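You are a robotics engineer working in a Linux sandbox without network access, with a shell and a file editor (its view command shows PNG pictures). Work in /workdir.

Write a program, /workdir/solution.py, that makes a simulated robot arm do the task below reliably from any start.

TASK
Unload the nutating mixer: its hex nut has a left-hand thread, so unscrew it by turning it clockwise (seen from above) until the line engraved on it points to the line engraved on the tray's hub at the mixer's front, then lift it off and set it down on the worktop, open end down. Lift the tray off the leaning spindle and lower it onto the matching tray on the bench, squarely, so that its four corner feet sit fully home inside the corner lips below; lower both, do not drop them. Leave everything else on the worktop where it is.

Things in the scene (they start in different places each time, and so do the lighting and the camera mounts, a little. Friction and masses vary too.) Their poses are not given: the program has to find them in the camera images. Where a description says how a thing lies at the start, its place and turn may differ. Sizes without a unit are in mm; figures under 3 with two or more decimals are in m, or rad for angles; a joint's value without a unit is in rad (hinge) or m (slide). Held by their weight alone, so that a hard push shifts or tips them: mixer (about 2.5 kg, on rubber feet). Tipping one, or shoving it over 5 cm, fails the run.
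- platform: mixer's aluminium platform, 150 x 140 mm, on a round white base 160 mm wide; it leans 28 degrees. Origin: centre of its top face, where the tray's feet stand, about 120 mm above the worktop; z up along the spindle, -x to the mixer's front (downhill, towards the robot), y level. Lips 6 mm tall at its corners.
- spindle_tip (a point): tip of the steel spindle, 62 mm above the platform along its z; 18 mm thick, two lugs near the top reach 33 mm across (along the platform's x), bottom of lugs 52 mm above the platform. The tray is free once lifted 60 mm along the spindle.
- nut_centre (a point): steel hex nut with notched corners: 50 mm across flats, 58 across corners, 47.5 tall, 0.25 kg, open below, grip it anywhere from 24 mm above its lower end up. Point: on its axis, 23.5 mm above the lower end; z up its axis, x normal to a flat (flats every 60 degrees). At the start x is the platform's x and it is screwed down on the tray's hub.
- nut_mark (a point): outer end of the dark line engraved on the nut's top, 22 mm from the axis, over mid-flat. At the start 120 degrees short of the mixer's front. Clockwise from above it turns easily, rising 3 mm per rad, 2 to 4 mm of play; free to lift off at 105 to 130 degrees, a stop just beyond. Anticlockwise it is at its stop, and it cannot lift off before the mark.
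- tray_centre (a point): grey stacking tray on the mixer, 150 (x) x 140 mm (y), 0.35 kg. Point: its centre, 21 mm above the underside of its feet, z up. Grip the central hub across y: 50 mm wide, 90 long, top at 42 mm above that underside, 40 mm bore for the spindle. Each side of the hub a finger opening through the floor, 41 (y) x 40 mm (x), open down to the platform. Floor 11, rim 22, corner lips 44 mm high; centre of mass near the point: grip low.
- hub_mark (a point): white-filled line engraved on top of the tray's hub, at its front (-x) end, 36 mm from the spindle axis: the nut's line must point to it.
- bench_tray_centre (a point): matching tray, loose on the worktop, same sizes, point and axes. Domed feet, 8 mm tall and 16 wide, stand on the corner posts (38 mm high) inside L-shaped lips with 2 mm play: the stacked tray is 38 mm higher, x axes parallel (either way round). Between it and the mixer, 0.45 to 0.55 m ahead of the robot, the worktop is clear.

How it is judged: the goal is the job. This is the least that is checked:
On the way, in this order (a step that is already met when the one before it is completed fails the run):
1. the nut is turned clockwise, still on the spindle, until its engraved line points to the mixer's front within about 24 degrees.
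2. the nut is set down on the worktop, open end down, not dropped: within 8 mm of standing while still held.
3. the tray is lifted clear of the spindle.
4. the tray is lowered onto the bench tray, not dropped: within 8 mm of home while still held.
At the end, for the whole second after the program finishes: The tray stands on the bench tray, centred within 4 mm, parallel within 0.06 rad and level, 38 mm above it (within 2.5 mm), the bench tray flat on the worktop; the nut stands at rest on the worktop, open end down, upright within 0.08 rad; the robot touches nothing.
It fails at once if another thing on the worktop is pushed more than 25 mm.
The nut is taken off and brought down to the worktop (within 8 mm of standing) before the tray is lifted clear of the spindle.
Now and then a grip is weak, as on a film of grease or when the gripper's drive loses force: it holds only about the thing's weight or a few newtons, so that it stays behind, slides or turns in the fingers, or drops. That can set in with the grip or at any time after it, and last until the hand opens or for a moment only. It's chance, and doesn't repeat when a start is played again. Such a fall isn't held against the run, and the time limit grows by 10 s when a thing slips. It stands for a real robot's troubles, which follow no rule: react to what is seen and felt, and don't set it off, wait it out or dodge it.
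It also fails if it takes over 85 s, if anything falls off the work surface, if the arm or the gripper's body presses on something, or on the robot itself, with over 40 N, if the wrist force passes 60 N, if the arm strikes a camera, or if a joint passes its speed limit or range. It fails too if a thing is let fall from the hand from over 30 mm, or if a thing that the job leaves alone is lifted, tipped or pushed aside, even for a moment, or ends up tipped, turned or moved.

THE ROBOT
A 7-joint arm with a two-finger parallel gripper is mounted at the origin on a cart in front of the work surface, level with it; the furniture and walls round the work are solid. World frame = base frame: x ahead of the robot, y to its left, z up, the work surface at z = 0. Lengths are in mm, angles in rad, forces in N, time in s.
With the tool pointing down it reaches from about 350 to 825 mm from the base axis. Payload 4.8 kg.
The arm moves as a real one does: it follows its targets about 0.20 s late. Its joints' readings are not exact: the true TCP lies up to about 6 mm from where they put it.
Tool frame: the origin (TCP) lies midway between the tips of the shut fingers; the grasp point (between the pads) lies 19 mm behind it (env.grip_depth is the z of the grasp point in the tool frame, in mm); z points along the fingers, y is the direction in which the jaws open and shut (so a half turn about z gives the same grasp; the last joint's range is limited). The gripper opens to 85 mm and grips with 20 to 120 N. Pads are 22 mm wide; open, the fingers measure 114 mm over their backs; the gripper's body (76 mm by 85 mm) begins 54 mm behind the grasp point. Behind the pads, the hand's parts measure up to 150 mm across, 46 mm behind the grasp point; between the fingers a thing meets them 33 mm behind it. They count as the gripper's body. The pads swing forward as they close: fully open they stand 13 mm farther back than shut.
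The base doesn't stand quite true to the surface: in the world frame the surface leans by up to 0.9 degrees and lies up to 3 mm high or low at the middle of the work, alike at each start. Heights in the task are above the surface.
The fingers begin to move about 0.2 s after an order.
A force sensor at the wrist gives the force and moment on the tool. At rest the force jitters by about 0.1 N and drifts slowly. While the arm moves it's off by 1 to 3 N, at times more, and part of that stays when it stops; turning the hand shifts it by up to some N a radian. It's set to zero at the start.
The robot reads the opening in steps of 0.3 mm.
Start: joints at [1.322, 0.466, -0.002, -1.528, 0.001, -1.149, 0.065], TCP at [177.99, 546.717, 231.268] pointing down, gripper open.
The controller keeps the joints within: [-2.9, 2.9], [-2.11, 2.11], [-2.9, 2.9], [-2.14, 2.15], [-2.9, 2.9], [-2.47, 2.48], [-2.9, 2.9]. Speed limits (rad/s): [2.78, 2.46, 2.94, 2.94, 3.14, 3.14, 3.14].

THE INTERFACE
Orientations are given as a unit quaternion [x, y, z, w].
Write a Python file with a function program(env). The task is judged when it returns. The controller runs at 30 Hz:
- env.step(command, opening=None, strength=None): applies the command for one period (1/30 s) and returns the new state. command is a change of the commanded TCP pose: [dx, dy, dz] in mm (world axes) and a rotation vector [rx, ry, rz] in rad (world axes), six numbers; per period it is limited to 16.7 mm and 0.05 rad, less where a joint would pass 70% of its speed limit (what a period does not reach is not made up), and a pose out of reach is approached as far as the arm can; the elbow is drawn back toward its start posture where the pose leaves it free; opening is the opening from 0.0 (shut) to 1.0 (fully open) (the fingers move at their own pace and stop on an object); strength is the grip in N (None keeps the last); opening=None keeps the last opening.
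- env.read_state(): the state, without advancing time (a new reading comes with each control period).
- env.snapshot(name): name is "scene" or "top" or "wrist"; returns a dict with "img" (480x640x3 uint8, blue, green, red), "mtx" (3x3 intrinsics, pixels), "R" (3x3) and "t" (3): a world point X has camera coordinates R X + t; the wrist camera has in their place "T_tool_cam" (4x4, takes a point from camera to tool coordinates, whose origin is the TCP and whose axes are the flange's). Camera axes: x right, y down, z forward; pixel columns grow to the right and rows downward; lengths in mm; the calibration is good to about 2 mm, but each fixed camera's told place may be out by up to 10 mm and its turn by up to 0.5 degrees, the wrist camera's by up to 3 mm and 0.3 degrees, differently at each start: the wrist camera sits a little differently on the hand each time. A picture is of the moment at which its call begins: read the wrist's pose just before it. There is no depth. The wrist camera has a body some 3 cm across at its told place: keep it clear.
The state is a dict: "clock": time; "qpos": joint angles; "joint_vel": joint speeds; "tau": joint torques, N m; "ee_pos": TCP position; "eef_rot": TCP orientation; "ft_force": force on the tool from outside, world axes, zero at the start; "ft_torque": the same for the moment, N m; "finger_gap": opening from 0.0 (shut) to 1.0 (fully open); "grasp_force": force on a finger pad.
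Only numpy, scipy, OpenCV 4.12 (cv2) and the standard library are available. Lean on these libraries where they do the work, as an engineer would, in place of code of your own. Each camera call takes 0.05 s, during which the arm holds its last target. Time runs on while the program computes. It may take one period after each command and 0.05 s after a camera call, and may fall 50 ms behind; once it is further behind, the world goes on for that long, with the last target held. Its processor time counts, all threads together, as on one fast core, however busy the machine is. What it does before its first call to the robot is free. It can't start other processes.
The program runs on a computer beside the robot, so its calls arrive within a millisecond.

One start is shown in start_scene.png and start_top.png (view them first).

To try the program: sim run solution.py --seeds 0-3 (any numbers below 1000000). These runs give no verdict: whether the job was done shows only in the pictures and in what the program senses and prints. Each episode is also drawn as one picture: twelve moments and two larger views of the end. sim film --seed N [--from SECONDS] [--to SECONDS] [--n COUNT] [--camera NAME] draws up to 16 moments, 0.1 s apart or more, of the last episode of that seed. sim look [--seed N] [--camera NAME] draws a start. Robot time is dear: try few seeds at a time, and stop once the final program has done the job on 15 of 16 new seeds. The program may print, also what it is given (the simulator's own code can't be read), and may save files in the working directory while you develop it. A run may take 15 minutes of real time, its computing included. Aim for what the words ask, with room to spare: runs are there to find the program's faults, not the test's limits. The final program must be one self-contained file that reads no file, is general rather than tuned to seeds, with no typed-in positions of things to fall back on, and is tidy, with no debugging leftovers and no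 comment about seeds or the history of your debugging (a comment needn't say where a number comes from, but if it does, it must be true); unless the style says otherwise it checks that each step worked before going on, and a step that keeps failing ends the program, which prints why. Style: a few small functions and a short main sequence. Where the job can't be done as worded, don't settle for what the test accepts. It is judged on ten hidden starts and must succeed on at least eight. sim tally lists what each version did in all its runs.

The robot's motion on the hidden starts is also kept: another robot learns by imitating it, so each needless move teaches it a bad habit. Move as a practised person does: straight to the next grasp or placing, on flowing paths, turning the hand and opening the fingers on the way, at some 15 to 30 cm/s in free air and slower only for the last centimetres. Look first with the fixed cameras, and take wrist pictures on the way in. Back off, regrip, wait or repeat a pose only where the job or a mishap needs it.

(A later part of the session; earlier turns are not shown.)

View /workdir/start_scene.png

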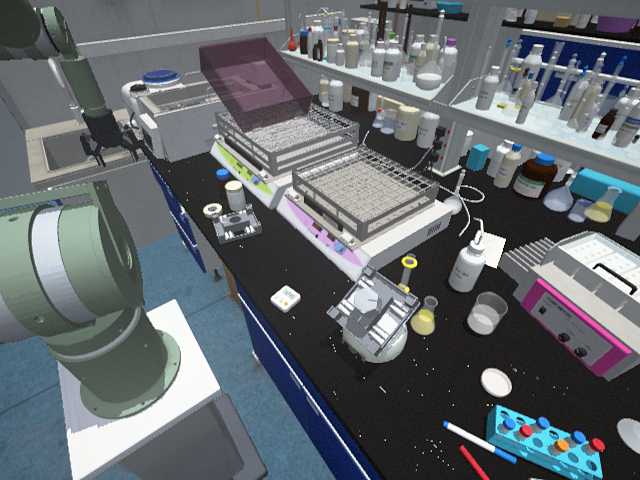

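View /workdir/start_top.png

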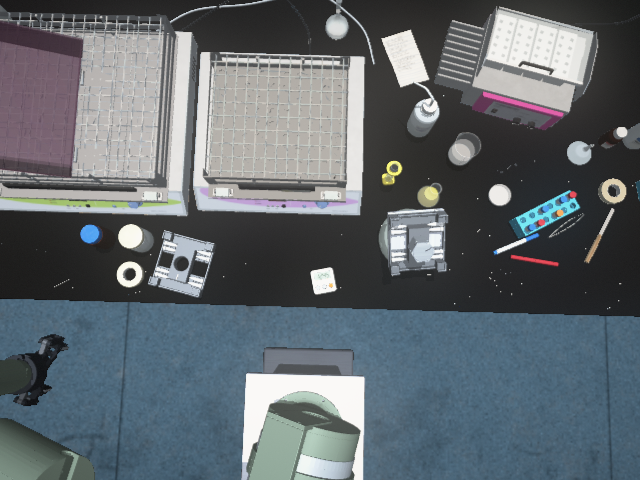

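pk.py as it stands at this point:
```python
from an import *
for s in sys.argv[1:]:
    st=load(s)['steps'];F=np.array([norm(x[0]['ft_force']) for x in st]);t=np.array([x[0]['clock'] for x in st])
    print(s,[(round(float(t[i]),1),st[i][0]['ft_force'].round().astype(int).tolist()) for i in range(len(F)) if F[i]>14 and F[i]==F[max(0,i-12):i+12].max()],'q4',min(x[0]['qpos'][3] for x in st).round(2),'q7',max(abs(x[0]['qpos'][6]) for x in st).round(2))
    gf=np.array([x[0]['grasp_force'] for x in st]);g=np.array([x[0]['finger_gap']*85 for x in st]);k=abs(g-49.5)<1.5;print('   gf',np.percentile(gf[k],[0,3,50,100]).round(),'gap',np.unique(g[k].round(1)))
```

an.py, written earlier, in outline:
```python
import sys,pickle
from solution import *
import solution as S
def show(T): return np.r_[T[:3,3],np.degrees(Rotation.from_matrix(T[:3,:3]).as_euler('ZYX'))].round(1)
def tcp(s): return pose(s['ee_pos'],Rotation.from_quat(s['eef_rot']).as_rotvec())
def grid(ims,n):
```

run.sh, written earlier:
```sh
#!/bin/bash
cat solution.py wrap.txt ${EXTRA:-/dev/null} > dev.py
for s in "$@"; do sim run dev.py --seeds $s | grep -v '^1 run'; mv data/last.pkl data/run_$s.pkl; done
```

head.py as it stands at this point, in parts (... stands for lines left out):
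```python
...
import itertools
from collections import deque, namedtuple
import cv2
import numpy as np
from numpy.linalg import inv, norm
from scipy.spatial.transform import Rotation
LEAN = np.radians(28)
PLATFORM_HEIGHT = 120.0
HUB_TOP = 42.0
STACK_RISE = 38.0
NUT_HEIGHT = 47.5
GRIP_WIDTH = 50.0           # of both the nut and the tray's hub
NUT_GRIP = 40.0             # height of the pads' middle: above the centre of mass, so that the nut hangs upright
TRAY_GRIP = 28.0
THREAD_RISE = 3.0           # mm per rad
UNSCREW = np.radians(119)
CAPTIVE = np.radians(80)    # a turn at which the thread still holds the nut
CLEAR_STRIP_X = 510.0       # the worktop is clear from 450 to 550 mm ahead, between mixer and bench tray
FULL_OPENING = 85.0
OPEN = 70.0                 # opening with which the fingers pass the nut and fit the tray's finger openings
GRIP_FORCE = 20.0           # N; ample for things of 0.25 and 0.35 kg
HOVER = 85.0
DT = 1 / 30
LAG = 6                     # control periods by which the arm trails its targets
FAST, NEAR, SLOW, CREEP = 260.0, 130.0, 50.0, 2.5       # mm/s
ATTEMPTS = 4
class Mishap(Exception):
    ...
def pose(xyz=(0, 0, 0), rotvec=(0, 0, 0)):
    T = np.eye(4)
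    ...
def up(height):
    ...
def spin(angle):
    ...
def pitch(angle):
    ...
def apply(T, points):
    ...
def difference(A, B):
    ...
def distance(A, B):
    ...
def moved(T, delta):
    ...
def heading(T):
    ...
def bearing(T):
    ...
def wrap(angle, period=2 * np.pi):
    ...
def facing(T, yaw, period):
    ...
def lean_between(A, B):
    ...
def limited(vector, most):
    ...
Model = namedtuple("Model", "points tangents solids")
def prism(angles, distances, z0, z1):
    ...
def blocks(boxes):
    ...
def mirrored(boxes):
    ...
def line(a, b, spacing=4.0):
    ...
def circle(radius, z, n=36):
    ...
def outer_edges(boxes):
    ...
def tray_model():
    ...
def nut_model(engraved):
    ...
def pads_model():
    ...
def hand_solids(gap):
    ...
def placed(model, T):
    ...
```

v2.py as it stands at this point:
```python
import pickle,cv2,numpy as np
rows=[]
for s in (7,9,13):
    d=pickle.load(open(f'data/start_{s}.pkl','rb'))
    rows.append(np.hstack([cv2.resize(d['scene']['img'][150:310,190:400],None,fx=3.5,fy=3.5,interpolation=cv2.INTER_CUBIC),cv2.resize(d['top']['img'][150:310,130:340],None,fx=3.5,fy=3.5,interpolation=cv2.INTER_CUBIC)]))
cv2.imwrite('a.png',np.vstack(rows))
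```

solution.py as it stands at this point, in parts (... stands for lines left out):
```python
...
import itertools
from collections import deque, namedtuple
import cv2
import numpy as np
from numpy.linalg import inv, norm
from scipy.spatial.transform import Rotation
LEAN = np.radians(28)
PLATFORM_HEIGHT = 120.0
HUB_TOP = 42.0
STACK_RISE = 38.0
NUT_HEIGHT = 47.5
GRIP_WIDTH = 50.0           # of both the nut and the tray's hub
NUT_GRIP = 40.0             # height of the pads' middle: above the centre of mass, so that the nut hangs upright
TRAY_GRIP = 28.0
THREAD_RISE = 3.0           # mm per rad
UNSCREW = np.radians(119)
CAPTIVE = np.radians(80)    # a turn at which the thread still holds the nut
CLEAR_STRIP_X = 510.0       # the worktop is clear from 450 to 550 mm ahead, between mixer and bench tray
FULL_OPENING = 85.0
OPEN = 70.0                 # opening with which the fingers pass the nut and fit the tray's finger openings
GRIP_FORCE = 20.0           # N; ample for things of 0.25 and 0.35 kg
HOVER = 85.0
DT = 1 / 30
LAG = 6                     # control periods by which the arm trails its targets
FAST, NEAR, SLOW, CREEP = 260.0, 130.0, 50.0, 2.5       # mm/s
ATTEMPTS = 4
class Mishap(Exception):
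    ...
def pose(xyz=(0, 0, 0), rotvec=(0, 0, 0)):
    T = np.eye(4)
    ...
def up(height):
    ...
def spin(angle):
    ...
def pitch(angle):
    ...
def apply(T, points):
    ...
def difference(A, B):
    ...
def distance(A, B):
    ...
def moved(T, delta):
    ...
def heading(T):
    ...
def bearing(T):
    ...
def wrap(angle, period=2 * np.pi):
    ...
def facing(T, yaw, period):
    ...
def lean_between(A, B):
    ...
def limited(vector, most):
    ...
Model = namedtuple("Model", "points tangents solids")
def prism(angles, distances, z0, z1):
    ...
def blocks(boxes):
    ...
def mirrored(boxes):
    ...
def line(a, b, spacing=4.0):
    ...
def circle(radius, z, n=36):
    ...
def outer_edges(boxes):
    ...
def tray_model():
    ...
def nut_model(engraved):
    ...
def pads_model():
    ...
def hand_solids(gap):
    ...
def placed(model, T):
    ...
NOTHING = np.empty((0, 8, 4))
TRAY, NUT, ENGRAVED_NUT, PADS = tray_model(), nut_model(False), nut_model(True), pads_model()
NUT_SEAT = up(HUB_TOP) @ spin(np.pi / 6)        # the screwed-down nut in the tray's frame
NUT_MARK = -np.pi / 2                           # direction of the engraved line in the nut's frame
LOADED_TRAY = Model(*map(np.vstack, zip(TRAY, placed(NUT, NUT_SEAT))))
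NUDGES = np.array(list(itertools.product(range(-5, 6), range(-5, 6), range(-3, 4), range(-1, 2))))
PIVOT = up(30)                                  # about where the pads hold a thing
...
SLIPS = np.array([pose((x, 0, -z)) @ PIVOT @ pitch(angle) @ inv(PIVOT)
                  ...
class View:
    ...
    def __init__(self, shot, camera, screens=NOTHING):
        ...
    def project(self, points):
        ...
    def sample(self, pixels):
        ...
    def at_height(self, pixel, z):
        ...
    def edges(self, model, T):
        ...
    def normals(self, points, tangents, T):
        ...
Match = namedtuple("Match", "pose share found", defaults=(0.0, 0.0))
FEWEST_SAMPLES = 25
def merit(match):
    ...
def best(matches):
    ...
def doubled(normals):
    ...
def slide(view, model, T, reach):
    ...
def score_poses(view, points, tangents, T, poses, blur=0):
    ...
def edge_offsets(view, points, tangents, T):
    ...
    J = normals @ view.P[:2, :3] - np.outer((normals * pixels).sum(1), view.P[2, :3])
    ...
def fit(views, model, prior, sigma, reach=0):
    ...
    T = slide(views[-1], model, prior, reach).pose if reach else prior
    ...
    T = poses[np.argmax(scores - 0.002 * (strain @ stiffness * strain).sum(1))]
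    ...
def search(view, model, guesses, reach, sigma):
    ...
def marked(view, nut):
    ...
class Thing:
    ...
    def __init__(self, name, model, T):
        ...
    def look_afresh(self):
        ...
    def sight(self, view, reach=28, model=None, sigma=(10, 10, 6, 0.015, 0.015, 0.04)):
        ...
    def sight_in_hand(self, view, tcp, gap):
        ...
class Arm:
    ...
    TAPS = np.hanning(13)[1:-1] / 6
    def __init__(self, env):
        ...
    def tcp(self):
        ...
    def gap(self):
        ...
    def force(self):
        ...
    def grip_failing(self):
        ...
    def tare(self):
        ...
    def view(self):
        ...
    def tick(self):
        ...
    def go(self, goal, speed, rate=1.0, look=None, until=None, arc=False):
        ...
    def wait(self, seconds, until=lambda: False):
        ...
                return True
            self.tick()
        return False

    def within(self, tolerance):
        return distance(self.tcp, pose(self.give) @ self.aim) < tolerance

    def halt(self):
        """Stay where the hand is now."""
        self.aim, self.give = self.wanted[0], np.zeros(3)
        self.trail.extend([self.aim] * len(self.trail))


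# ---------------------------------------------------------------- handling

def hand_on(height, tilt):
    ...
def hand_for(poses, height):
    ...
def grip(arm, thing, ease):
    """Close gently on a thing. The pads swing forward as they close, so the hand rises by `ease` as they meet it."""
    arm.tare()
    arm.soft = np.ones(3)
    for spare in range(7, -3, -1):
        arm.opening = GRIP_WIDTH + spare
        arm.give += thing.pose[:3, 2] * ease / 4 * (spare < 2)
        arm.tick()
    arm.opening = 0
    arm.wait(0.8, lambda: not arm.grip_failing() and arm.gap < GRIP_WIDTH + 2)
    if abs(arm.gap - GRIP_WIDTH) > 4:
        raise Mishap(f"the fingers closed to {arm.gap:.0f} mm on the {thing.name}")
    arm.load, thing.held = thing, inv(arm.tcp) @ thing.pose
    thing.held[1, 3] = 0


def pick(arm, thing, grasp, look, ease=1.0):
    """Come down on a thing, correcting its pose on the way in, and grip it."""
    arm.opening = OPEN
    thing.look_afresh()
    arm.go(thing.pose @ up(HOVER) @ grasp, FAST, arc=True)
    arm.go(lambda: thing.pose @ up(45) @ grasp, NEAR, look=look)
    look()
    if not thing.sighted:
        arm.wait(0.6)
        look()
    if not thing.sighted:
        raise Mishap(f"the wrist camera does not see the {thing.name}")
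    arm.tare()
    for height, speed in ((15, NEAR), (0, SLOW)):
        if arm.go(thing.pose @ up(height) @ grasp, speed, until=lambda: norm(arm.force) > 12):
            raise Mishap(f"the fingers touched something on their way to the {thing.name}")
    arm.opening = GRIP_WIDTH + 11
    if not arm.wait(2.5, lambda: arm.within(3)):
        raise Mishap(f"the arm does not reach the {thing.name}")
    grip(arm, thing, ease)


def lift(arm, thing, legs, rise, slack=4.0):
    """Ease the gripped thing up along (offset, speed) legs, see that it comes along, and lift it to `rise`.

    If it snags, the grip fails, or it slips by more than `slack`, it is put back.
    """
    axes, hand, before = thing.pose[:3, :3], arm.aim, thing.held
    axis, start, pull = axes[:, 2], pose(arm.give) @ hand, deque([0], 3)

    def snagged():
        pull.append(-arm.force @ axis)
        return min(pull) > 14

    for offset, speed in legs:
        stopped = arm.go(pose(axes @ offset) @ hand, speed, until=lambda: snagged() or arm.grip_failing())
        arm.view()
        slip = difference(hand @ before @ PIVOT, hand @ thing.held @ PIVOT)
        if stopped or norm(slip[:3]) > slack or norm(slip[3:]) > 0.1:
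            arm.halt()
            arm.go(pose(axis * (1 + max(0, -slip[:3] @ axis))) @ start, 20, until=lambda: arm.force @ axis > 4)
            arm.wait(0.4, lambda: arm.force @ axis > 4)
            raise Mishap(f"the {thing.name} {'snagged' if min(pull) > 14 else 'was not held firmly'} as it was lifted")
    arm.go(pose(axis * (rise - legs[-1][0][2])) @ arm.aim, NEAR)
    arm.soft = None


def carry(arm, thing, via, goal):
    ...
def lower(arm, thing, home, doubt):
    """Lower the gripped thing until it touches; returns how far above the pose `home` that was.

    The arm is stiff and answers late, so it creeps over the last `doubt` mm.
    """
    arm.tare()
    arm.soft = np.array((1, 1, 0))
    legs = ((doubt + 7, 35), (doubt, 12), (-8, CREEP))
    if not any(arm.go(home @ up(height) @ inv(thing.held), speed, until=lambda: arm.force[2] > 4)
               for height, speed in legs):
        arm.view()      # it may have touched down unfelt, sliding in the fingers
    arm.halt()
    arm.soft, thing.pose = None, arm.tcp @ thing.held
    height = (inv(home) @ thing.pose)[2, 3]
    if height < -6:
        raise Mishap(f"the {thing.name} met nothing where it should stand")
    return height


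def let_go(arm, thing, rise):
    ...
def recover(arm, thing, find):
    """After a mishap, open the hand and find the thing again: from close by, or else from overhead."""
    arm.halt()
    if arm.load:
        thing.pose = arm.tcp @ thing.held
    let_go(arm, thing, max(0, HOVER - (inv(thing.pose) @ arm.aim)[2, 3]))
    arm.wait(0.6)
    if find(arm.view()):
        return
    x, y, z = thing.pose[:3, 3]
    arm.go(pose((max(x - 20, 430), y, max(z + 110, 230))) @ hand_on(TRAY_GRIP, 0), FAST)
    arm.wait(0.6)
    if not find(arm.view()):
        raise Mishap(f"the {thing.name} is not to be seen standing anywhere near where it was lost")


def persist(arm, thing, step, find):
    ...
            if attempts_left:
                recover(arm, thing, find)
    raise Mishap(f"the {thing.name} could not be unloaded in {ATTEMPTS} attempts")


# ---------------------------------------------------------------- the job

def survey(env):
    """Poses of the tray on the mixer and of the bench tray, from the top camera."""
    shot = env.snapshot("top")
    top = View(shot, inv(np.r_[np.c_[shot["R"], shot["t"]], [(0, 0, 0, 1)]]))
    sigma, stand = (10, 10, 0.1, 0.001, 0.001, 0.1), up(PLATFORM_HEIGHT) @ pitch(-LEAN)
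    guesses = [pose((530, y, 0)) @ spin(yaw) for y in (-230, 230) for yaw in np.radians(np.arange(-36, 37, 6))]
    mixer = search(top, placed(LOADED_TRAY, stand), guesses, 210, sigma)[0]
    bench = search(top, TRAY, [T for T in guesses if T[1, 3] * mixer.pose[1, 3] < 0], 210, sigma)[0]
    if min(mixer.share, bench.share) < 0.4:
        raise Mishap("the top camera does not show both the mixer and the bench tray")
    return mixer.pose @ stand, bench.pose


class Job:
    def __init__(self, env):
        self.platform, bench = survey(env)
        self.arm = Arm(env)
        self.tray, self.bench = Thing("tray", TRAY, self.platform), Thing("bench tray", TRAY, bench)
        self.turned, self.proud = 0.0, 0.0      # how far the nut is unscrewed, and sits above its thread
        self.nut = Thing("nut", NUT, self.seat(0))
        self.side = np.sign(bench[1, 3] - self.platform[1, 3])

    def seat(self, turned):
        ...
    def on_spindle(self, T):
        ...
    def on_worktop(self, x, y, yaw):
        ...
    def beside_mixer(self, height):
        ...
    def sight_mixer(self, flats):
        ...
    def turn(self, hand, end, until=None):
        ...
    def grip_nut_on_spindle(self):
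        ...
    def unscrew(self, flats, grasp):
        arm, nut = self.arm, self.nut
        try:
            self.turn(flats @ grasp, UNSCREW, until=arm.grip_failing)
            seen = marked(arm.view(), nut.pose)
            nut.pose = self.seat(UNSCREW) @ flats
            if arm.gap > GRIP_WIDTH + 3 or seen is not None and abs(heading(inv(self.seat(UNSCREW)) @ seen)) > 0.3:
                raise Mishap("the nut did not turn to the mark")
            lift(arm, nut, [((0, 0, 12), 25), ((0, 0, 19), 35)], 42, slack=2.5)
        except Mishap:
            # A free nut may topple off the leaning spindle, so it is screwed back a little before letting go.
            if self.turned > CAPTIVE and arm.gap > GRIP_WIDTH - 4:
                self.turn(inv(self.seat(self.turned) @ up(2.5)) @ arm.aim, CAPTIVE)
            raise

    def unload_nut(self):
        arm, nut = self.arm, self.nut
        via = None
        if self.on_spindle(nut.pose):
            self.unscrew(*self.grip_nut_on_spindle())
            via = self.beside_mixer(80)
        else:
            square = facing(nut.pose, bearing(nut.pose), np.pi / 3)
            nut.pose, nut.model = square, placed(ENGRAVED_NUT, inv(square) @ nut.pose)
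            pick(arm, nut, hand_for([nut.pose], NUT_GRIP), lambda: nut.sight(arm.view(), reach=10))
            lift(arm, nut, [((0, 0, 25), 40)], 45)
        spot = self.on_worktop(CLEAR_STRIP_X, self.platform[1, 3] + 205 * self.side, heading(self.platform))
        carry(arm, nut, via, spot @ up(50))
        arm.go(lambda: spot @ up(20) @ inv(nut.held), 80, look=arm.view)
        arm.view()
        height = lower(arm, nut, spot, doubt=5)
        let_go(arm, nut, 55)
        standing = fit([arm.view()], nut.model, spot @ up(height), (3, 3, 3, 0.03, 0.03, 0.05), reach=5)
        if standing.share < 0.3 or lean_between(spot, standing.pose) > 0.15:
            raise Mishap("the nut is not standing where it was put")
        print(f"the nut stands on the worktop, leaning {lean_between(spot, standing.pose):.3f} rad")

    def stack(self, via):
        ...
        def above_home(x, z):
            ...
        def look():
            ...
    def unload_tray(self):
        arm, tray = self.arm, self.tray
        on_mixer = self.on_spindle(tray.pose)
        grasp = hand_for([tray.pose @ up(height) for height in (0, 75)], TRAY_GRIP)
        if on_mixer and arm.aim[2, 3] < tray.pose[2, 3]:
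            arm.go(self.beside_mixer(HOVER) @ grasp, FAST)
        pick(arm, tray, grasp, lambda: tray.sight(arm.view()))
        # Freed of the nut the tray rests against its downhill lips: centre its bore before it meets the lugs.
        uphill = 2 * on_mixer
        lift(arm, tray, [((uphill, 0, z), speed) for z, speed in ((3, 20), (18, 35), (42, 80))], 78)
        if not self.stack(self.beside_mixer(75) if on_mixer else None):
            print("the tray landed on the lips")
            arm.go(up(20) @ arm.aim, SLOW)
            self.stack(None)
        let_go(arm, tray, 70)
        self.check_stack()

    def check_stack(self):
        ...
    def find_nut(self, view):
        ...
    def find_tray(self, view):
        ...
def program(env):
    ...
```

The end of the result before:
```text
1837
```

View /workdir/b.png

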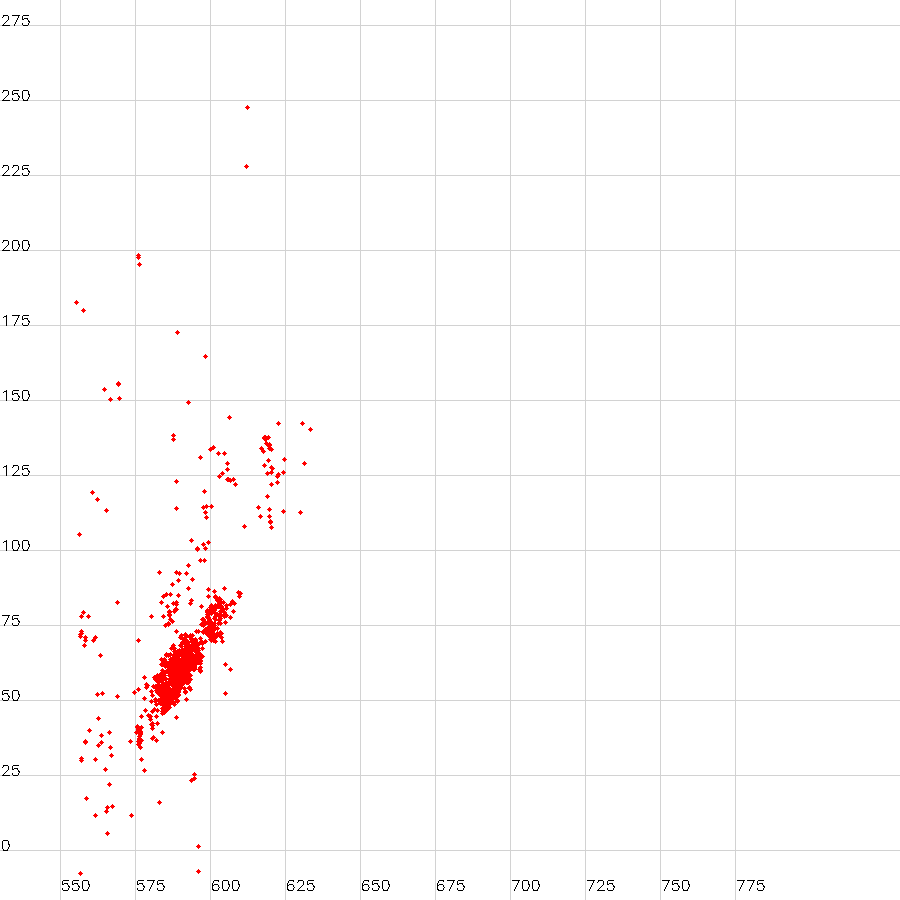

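```bash
cd /workdir && python3 - <<'E'
t=open('tail.py').read()
def rep(a,b):
    global t
    assert t.count(a)==1,a
    t=t.replace(a,b)
rep('''        spot = self.on_worktop(CLEAR_STRIP_X, self.platform[1, 3] + 205 * self.side, heading(self.platform))
''','''        # A leaning hand is turned towards the low bench tray, to keep its camera from what stands behind the strip.
        yaw = 1.7 * lean_between(np.eye(4), nut.held) * self.side
        spot = self.on_worktop(CLEAR_STRIP_X, self.platform[1, 3] + 205 * self.side, yaw)
''')
rep('''reach=10))
            lift(arm, nut''','''reach=10))
            arm.view()
            lift(arm, nut''')
open('tail.py','w').write(t)
h=open('head.py').read()
h=h.replace("CLEAR_STRIP_X = 510.0","CLEAR_STRIP_X = 485.0")
open('head.py','w').write(h)
E
./run.sh 208 6; python3 pk.py 208 6; cat > t27.py <<'E'
from an import *
ims=[]
for s in sys.argv[1:]:
    L=load(s);M=L['shots'][1][2]['T_tool_cam'];st=L['steps'];C=np.array([(tcp(x[0])@M)[:3,3] for x in st])
    low=C[C[:,2]<165];print(s,'camera, farthest when low',low[low[:,0].argmax()].round())
    k=[f[0] for f in L['fits'] if f[1]=='NUT' and f[6][:3]==(3,3,3)][0];ims+=[L['shots'][i][2]['img'] for i in(k-1,k)]
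cv2.imwrite('b.png',cv2.resize(grid(ims,4),None,fx=.6,fy=.6))
E
python3 t27.py 208 6
```

View /workdir/b.png

```text
seed 208: ran (26.82 s, 0.26 s of it while the program computed)
  peaks (forces smoothed over 0.04 s; joint_speed as a share of its limit): {'wrist_N': 6.87, 'joint_speed': 0.37}
  printed:
    the nut stands on the worktop, leaning 0.007 rad
    the tray is stacked, 0.5 mm off centre, -0.2 mm high, leaning 0.002 rad
seed 208 drawn, picture: /workdir/pics/film_62_208.png
seed 6: stopped at 18.71 s: the force at the wrist passed 60 N (18.71 s, 0.36 s of it while the program computed)
  peaks (forces smoothed over 0.04 s; joint_speed as a share of its limit): {'wrist_N': 60.85, 'joint_speed': 0.4}
  printed:
    the nut stands on the worktop, leaning 0.015 rad
    18.6 s: the tray was not held firmly as it was lifted
seed 6 drawn, picture: /workdir/pics/film_63_6.png
208 [] q4 -2.12 q7 0.78
   gf [ 0. 21. 21. 23.] gap [49.5 50.2]
6 [(4.2, [13, -5, 24]), (18.7, [-25, 10, 68])] q4 -2.13 q7 0.99
   gf [ 1. 21. 25. 37.] gap [49.2 49.5 50.2]
208 camera, farthest when low [ 585. -112.  145.]
6 camera, farthest when low [578. -67. 133.]
```

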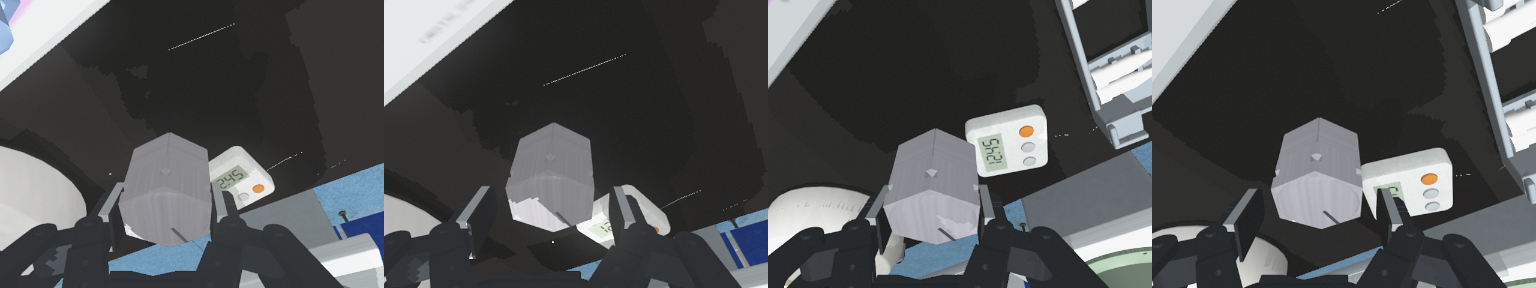

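```bash
cd /workdir && python3 an.py 6 fs 16.0 19 2 | cut -c1-170; python3 - <<'E'
from an import *
ims=[]
for s in [6,208]+[f'{k}' for k in (9,103,100,2,0,101,102,104,105,5,7,11,14,1,3)]:
    sh=load(s)['shots'][0][2];v=View(sh,inv(np.r_[np.c_[sh['R'],sh['t']],[(0,0,0,1)]]))
    X,Y=np.meshgrid(np.arange(560,340,-1.),np.arange(250,-250,-1.),indexing='ij')
    p=v.project(np.dstack([X,Y,X*0+10])).astype(np.float32);im=cv2.remap(sh['img'],p,None,1)
    cv2.line(im,(0,110),(500,110),(0,255,0));cv2.putText(im,str(s),(3,15),0,.6,(0,255,255),2);ims.append(im)
cv2.imwrite('b.png',grid(ims,4))
E
```

View /workdir/b.png

```text
12 17.32 TRAY 0.54 183 [422.6 228.7 113.7  -4.2 -26.9  -0.1] d [ 0.6  0.1 -1.3  0.1  0.3 -0. ]
13 17.81 TRAY 0.49 173 [419.3 226.9 114.1  -4.2 -25.4  -0.4] d [-0.6  0.2 -2.8  0.3  1.1  0. ]
14 18.19 TRAY 0.21 74 [417.3 230.  131.   -4.1 -25.5  -0. ] d [2.9 1.5 2.4 0.  0.1 0.1]
14 18.19 TRAY 0.54 214 [411.3 228.6 114.3  -4.2 -24.2  -0.1] d [ 0.9 -0.2 -1.3 -0.1 -0.9 -0. ]
16.06 [398. 228. 154.] err [ 2.9 -2.3 -0.5] trim [-0.3 -0.4 -0.6] give [0. 0. 0.] F [-0.7 -0.5  0.4] M [-0.01  0.17 -0.01] gap 69.9 gf 0  [-0.14 -2.13 -0.59  0.98]
16.12 [401. 227. 146.] err [ 1.5 -2.7 -1.6] trim [-0.3 -0.4 -0.6] give [0. 0. 0.] F [-0.6 -0.8  1.1] M [-0.03  0.17  0.  ] gap 69.9 gf 0  [-0.15 -2.13 -0.57  0.97]
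16.19 [403. 226. 139.] err [-0.1 -2.9 -2. ] trim [-0.3 -0.4 -0.6] give [0. 0. 0.] F [ 0.2 -1.8  0.1] M [-0.02  0.14  0.01] gap 69.9 gf 0  [-0.16 -2.13 -0.55  0.97]
16.26 [404. 226. 133.] err [-1.7 -3.1 -2.5] trim [-0.3 -0.4 -0.6] give [0. 0. 0.] F [ 1.  -1.1 -0.6] M [-0.02  0.14  0.02] gap 69.9 gf 0  [-0.16 -2.13 -0.54  0.96]
16.32 [405. 225. 128.] err [-2.8 -3.3 -3. ] trim [-0.3 -0.3 -0.6] give [0. 0. 0.] F [-0.1 -1.2 -0.7] M [-0.02  0.16  0.01] gap 69.9 gf 0  [-0.16 -2.13 -0.53  0.96]
16.39 [406. 225. 124.] err [-3.5 -3.4 -3.2] trim [-0.2 -0.3 -0.6] give [0. 0. 0.] F [ 0.1 -1.2 -0.1] M [-0.01  0.16  0.02] gap 69.9 gf 0  [-0.17 -2.13 -0.52  0.96]
16.46 [408. 225. 122.] err [-3.8 -3.4 -2.7] trim [-0.2 -0.3 -0.5] give [0. 0. 0.] F [ 0.2 -0.9 -0.3] M [-0.03  0.16  0.02] gap 66.6 gf 0  [-0.17 -2.13 -0.51  0.95]
16.52 [409. 226. 121.] err [-3.3 -2.8 -1.3] trim [-0.1 -0.2 -0.5] give [0. 0. 0.] F [ 0.3 -0.9  0.2] M [-0.02  0.15  0.01] gap 61.2 gf 0  [-0.17 -2.12 -0.5   0.95]
16.59 [411. 227. 121.] err [-2.2 -1.6  0.1] trim [-0.  -0.2 -0.4] give [0. 0. 0.] F [ 0.4 -0.3 -0.8] M [0.01 0.14 0.  ] gap 60.9 gf 0  [-0.18 -2.12 -0.5   0.95]
16.66 [413. 228. 121.] err [-1.1 -0.5  0.8] trim [ 0.  -0.1 -0.5] give [0. 0. 0.] F [-0.1  0.3  0.4] M [-0.    0.14  0.02] gap 60.9 gf 0 S [-0.18 -2.12 -0.5   0.94]
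16.73 [413. 228. 121.] err [-0.4  0.1  1.1] trim [ 0.  -0.1 -0.5] give [0. 0. 0.] F [-0.4  0.2  0.5] M [-0.01  0.14  0.02] gap 60.9 gf 0 S [-0.18 -2.12 -0.5   0.94]
16.79 [414. 229. 121.] err [-0.1  0.4  1.1] trim [ 0.1 -0.1 -0.5] give [0. 0. 0.] F [-0.2  0.4  0.6] M [-0.03  0.14  0.03] gap 60.9 gf 0 S [-0.18 -2.11 -0.5   0.94]
16.86 [414. 229. 121.] err [0.  0.5 1. ] trim [ 0.1 -0.1 -0.5] give [-0.1  0.   0.2] F [-0.5  0.3  0.7] M [-0.03  0.15  0.02] gap 57.9 gf 0 S [-0.19 -2.11 -0.5   0.94]
16.93 [414. 229. 121.] err [0.1 0.5 0.9] trim [ 0.1 -0.1 -0.5] give [-0.3  0.   0.7] F [-0.3  0.1  0.5] M [-0.02  0.15  0.03] gap 55.2 gf 0 S [-0.19 -2.11 -0.5   0.93]
16.99 [414. 229. 121.] err [0.1 0.5 0.8] trim [ 0.  -0.2 -0.5] give [-0.5  0.   0.9] F [-0.4  0.1  0.6] M [-0.02  0.15  0.01] gap 53.2 gf 0 S [-0.19 -2.11 -0.5   0.93]
17.06 [414. 229. 121.] err [0.3 0.6 0.6] trim [ 0.  -0.2 -0.5] give [-0.5  0.   0.9] F [-0.8 -0.5  1.6] M [-0.21  0.18 -0.03] gap 51.2 gf 1 S [-0.2  -2.11 -0.5   0.93]
17.12 [414. 229. 121.] err [0.6 0.7 0.4] trim [ 0.  -0.2 -0.5] give [-0.5  0.   0.9] F [-2.4  1.4  3.3] M [ 0.06  0.44 -0.02] gap 49.5 gf 20 S [-0.2  -2.11 -0.5   0.93]
17.19 [414. 229. 121.] err [0.7 0.9 0.3] trim [-0.  -0.3 -0.5] give [-0.5  0.   0.9] F [-1.2 -0.8 -0.9] M [-0.36  0.34 -0.09] gap 49.5 gf 21 S [-0.2  -2.11 -0.5   0.93]
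17.26 [414. 229. 121.] err [0.7 0.9 0.4] trim [-0.  -0.3 -0.5] give [-0.5  0.   0.9] F [-0.9 -0.4 -1.9] M [-0.24  0.35 -0.05] gap 49.5 gf 21 S [-0.2  -2.11 -0.5   0.92]
17.32 [414. 229. 121.] err [0.8 1.  0.4] trim [-0.1 -0.3 -0.5] give [-0.5  0.   0.9] F [-1.5 -0.6 -1.9] M [-0.31  0.4  -0.06] gap 49.5 gf 21 S [-0.21 -2.11 -0.5   0.92]
17.44 [414. 229. 122.] err [0.9 0.9 0.6] trim [-0.1 -0.4 -0.5] give [-0.5  0.   0.9] F [-0.6  0.3 -2.8] M [-0.11  0.32 -0.01] gap 49.5 gf 21 S [-0.21 -2.1  -0.5   0.92]
17.51 [414. 229. 122.] err [0.7 0.7 0.7] trim [-0.2 -0.4 -0.5] give [-0.5  0.   0.9] F [-0.1  0.8 -2.8] M [-0.01  0.27  0.02] gap 49.5 gf 21 S [-0.21 -2.1  -0.5   0.92]
17.57 [414. 229. 122.] err [0.4 0.5 0.4] trim [-0.2 -0.5 -0.5] give [-0.5  0.1  0.8] F [ 0.2  0.6 -2.9] M [0.02 0.21 0.02] gap 49.5 gf 21 S [-0.21 -2.1  -0.5   0.92]
17.64 [413. 228. 123.] err [-0.1  0.1 -0.3] trim [-0.2 -0.5 -0.5] give [-0.5  0.1  0.8] F [-0.3  0.8 -2.8] M [ 0.04  0.18 -0.  ] gap 49.5 gf 21 S [-0.22 -2.1  -0.51  0.91
17.71 [413. 228. 123.] err [-0.6 -0.5 -1.2] trim [-0.2 -0.5 -0.4] give [-0.5  0.1  0.8] F [ 0.4  0.9 -3.1] M [ 0.05  0.16 -0.01] gap 49.5 gf 21 S [-0.22 -2.1  -0.51  0.91
17.77 [412. 227. 124.] err [-1.1 -1.  -1.9] trim [-0.2 -0.5 -0.4] give [-0.5  0.1  0.7] F [ 0.1  0.5 -2.4] M [ 0.03  0.23 -0.01] gap 49.5 gf 21 S [-0.22 -2.1  -0.51  0.91
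17.89 [410. 227. 127.] err [-1.9 -1.  -0.3] trim [-0.1 -0.5 -0.3] give [-0.5  0.1  0.7] F [-0.   0.2 -2.6] M [0.01 0.29 0.01] gap 49.5 gf 21 S [-0.23 -2.1  -0.52  0.91]
17.96 [410. 228. 130.] err [-1.3 -0.4  0.5] trim [-0.1 -0.4 -0.3] give [-0.5  0.1  0.7] F [-0.8  0.5 -2.8] M [0.03 0.29 0.02] gap 49.5 gf 21 S [-0.23 -2.1  -0.53  0.91]
18.02 [409. 229. 133.] err [-0.7  0.   1.1] trim [-0.1 -0.4 -0.3] give [-0.5  0.1  0.7] F [-1.   0.5 -3.1] M [-0.01  0.31 -0.  ] gap 49.5 gf 21 S [-0.23 -2.1  -0.53  0.91
18.09 [408. 229. 135.] err [-0.5  0.2  1.6] trim [-0.1 -0.4 -0.3] give [-0.5  0.1  0.6] F [-0.5  0.7 -3. ] M [-0.    0.29  0.01] gap 49.2 gf 21 S [-0.23 -2.09 -0.54  0.91
18.16 [407. 229. 138.] err [-0.5  0.1  1.8] trim [-0.1 -0.4 -0.3] give [-0.5  0.1  0.6] F [ 0.6 -0.6 -3. ] M [-0.02  0.09  0.02] gap 49.2 gf 23 S [-0.24 -2.09 -0.54  0.91
18.27 [404. 229. 143.] err [-2.  -0.1  4.3] trim [-0.1 -0.4 -0.3] give [ 0.  0. -0.] F [ 1.9  0.2 -2.6] M [-0.07 -0.22  0.01] gap 49.2 gf 23 S [-0.24 -2.09 -0.56  0.91]
18.34 [403. 230. 146.] err [-0.9  0.6  3.5] trim [-0.  -0.4 -0.3] give [ 0.1 -0.  -0.2] F [  3.2  -0.1 -17. ] M [0.05 0.33 0.03] gap 49.2 gf 27 S [-0.24 -2.09 -0.56  0.91
18.41 [403. 230. 146.] err [ 1.2  0.8 -0.8] trim [-0.  -0.5 -0.3] give [ 0.1 -0.  -0.4] F [-2.1  0.1 -5.5] M [-0.04  0.67 -0.  ] gap 49.2 gf 28 S [-0.24 -2.09 -0.56  0.91
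18.48 [404. 231. 145.] err [-2.8  2.6  7.5] trim [-0.1 -0.5 -0.3] give [ 0.1 -0.  -0.4] F [-0.5  0.8 -2.1] M [-0.01  0.28  0.02] gap 49.2 gf 28 S [-0.24 -2.09 -0.56  0.91
18.54 [405. 232. 142.] err [-2.   3.   4.9] trim [-0.  -0.5 -0.3] give [ 0.1 -0.  -0.4] F [-0.7  1.3 -2.8] M [0.02 0.31 0.03] gap 49.2 gf 28 S [-0.24 -2.09 -0.55  0.91]
18.61 [405. 231. 139.] err [-1.7  1.9  2.3] trim [ 0.  -0.6 -0.3] give [ 0.1  0.  -0.5] F [-0.5  0.7 -2.7] M [-0.03  0.33 -0.03] gap 49.2 gf 28 S [-0.25 -2.09 -0.55  0.91
18.68 [406. 230. 137.] err [-0.9  1.   0.8] trim [ 0.  -0.6 -0.3] give [0. 0. 0.] F [-25.8  10.7  68.6] M [1.29 1.85 0.26] gap 49.2 gf 37  [-0.25 -2.09 -0.54  0.91]
```

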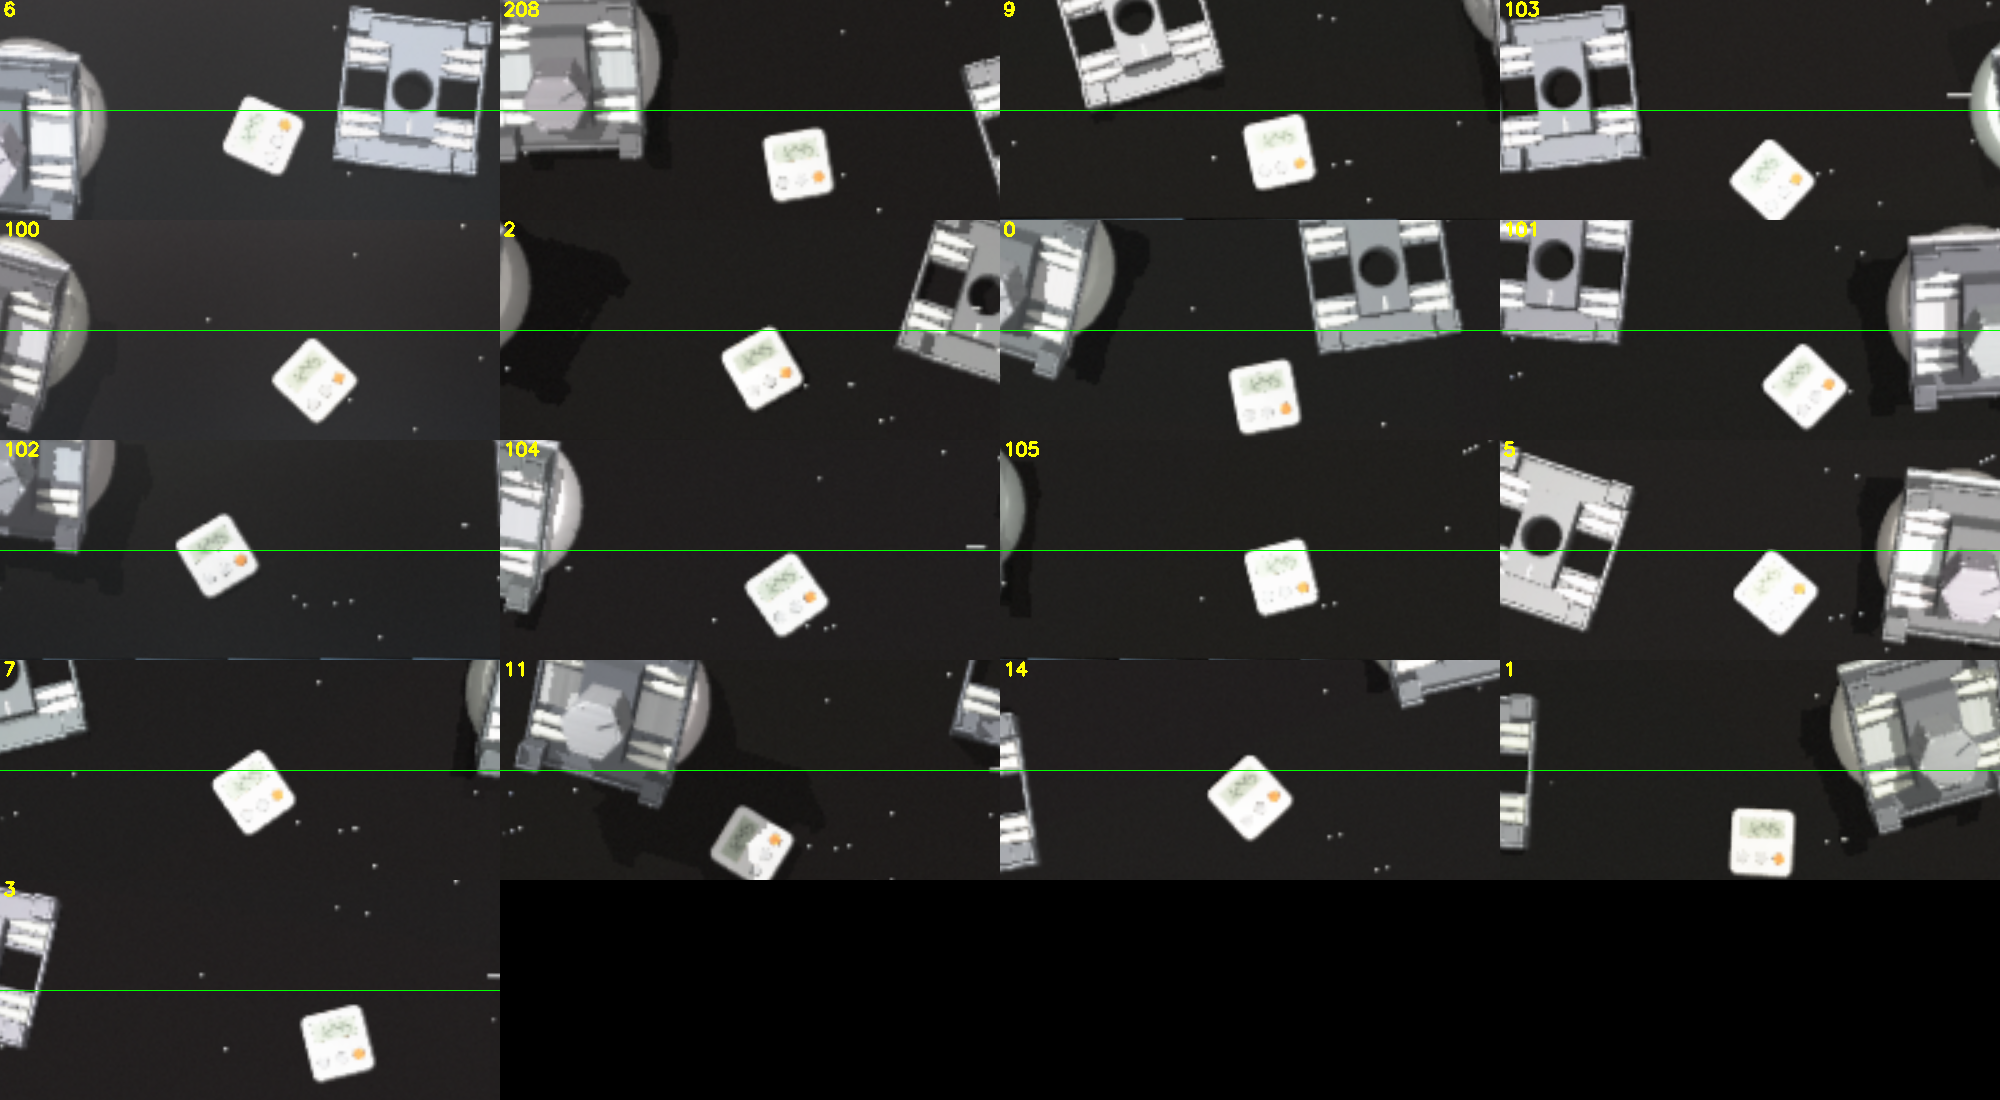

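```bash
cd /workdir && python3 - <<'E'
t=open('tail.py').read()
def rep(a,b):
    global t
    assert t.count(a)==1,a
    t=t.replace(a,b)
rep('''    def halt(self):
        """Stay where the hand is now."""
        self.aim, self.give = self.wanted[0], np.zeros(3)
''','''    def halt(self, back=True):
        """Stop where the targets already sent will take the hand or, with `back`, return to where it is now."""
        self.aim = self.wanted[-1] = self.wanted[0 if back else -1]
        self.give = np.zeros(3)
''')
rep("    thing.held[1, 3] = 0\n","    thing.held[1, 3] = 0\n    arm.view()\n")
rep("reach=10))\n            arm.view()\n","reach=10))\n")
rep('''> 12):
            raise Mishap(f"the fingers touched''','''> 12):
            arm.halt()
            raise Mishap(f"the fingers touched''')
a=t.index("def lift(");b=t.index("    arm.go(pose(axis * (rise")
t=t[:a]+'''def put_back(arm, thing, start):
    """Let the hand come to rest, see how high the thing really is, and lower it nearly to where it stood."""
    axis = start[:3, 2]

    def touching():
        return arm.force @ axis > 4

    arm.wait(0.35)
    arm.view()
    height = (inv(start) @ pose(arm.give) @ arm.aim @ thing.held)[2, 3]
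    if arm.go(pose(-axis * max(0, height - 2)) @ arm.aim, 10, until=touching) or arm.wait(0.3, touching):
        arm.halt()


def lift(arm, thing, start, legs, rise):
    """Ease the gripped thing up from `start` along (offset, speed) legs, then lift it to `rise`.

    If on those legs it snags or slips, or the grip fails, it is put back.
    """
    axis, hand, before, pull = start[:3, 2], arm.aim, thing.held, deque([0], 3)

    def trouble():
        pull.append(-arm.force @ axis)
        return min(pull) > 14 or arm.grip_failing()

    for offset, speed in legs:
        felt = arm.go(pose(start[:3, :3] @ offset) @ hand, speed, until=trouble)
        if not felt:
            arm.view()
        slip = difference(before @ PIVOT, thing.held @ PIVOT)
        if felt or norm(slip[:3]) > 2.5 or norm(slip[3:]) > 0.1:
            snagged = min(pull) > 14
            arm.halt(back=snagged)
            put_back(arm, thing, start)
            raise Mishap(f"the {thing.name} {'snagged' if snagged else 'was not held firmly'} as it was lifted")
'''+t[b:]
rep('''else from overhead."""
    arm.halt()
''','''else from overhead."""
    arm.halt(back=False)
''')
rep('''            nut.pose = self.seat(UNSCREW) @ flats
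''','')
rep("lift(arm, nut, [((0, 0, 12), 25), ((0, 0, 19), 35)], 42, slack=2.5)","lift(arm, nut, self.seat(UNSCREW), [((0, 0, 12), 25), ((0, 0, 19), 35)], 42)")
rep('''                self.turn(inv(self.seat(self.turned) @ up(2.5)) @ arm.aim, CAPTIVE)
''','''                hand = inv(self.seat(self.turned)) @ arm.aim
                self.turn(up(-max(0.7, (hand @ nut.held)[2, 3])) @ hand, CAPTIVE)
''')
rep("lift(arm, nut, [((0, 0, 25), 40)], 45)","lift(arm, nut, nut.pose, [((0, 0, 20), 35)], 45)")
rep("lift(arm, tray, [((uphill","lift(arm, tray, tray.pose, [((uphill")

# free spot for the nut
rep('''def survey(env):
    """Poses of the tray on the mixer and of the bench tray, from the top camera."""
    shot = env.snapshot("top")
    top = View(shot, inv(np.r_[np.c_[shot["R"], shot["t"]], [(0, 0, 0, 1)]]))
''','''def survey(top):
    """Poses of the tray on the mixer and of the bench tray, from the top camera."""
''')
rep('''class Job:
    def __init__(self, env):
        self.platform, bench = survey(env)
''','''def free_spot(top, mixer_y, bench_y):
    """A place for the nut on the strip between the two: bare all round, near the mixer and near the robot."""
    side = np.sign(bench_y - mixer_y)
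    x, along = np.meshgrid(np.arange(*STRIP + np.array((-60, 60)), 2), np.arange(0, abs(bench_y - mixer_y), 2))
    points = np.dstack([x, mixer_y + side * along, np.zeros_like(x)])
    grey = cv2.medianBlur(top.sample(top.project(points)), 5)
    bare = grey < np.median(grey[(x > STRIP[0]) & (x < STRIP[1]) & (along > 120)]) + 2.5
    room = 2 * cv2.distanceTransform(bare.astype(np.uint8), cv2.DIST_L2, 5)
    allowed = (x > STRIP[0] + 35) & (x < STRIP[1] - 32) & (along > 190) & (along < along.max() - 125)
    score = np.where(allowed, np.minimum(room, 65) - 0.2 * x - 0.05 * along, -np.inf)
    if room.flat[score.argmax()] < 42 or not allowed.any():
        raise Mishap("the top camera shows no free place for the nut")
    return points.reshape(-1, 3)[score.argmax()]


class Job:
    def __init__(self, env):
        shot = env.snapshot("top")
        top = View(shot, inv(np.r_[np.c_[shot["R"], shot["t"]], [(0, 0, 0, 1)]]))
        self.platform, bench = survey(top)
        # Kept relative to the mixer, so that the wrist camera's correction of the mixer carries over to it.
        self.spot = free_spot(top, self.platform[1, 3], bench[1, 3]) - self.platform[:3, 3]
''')
a=t.index("        # A leaning hand is turned");b=t.index("        carry(arm, nut, via")
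t=t[:a]+"        spot = self.nut_place()\n"+t[b:]
rep('''    def unload_nut(self):''','''    def nut_place(self):
        """The nut's pose on its spot, turned towards the low bench tray if that keeps the camera nearer the strip."""
        x, y, _ = self.platform[:3, 3] + self.spot
        camera = apply(inv(self.nut.held), self.arm.mount[:3, 3])
        yaws = self.side * np.radians(np.arange(0, 61, 5))
        clear = (yaw for yaw in yaws if x + apply(spin(yaw), camera)[0] < STRIP[1] + CAMERA_OVERHANG)
        return self.on_worktop(x, y, next(clear, yaws[-1]))

    def unload_nut(self):''')
open('tail.py','w').write(t)
h=open('head.py').read()
a=h.index("CLEAR_STRIP_X");b=h.index("FULL_OPENING =")
h=h[:a]+"STRIP = (450.0, 550.0)      # how far ahead the worktop is clear, between mixer and bench tray\nCAMERA_OVERHANG = 40.0      # how far beyond the strip the wrist camera may go when the hand is low\n"+h[b:]
open('head.py','w').write(h)
E
cat head.py tail.py > solution.py; python3 -m pyflakes solution.py; awk 'length>120{print FNR}' solution.py
cat > t28.py <<'E'
from an import *
import glob
ims=[]
shots=[(s,load(s)['shots'][0][2]) for s in (6,208,9,103,100,2,0,101,102,104,105,5,7,11,14,1,3)]
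for s in (4,8,10,12,13,15):
    d=pickle.load(open(f'data/start_{s}.pkl','rb'));shots.append((s,d['top']))
for s,sh in shots:
    v=View(sh,inv(np.r_[np.c_[sh['R'],sh['t']],[(0,0,0,1)]]));m,b=survey(v);p=free_spot(v,m[1,3],b[1,3])
    X,Y=np.meshgrid(np.arange(600,360,-1.),np.arange(250,-250,-1.),indexing='ij')
    im=cv2.remap(sh['img'],v.project(np.dstack([X,Y,X*0])).astype(np.float32),None,1)
    cv2.circle(im,(int(250-p[1]),int(600-p[0])),29,(0,255,0),2);cv2.putText(im,f"{s} x={p[0]:.0f} dy={abs(p[1]-m[1,3]):.0f}",(3,230),0,.6,(0,255,255),2);ims.append(im)
cv2.imwrite('b.png',cv2.resize(grid(ims,4),None,fx=.85,fy=.85))
E
python3 t28.py
```

View /workdir/b.png

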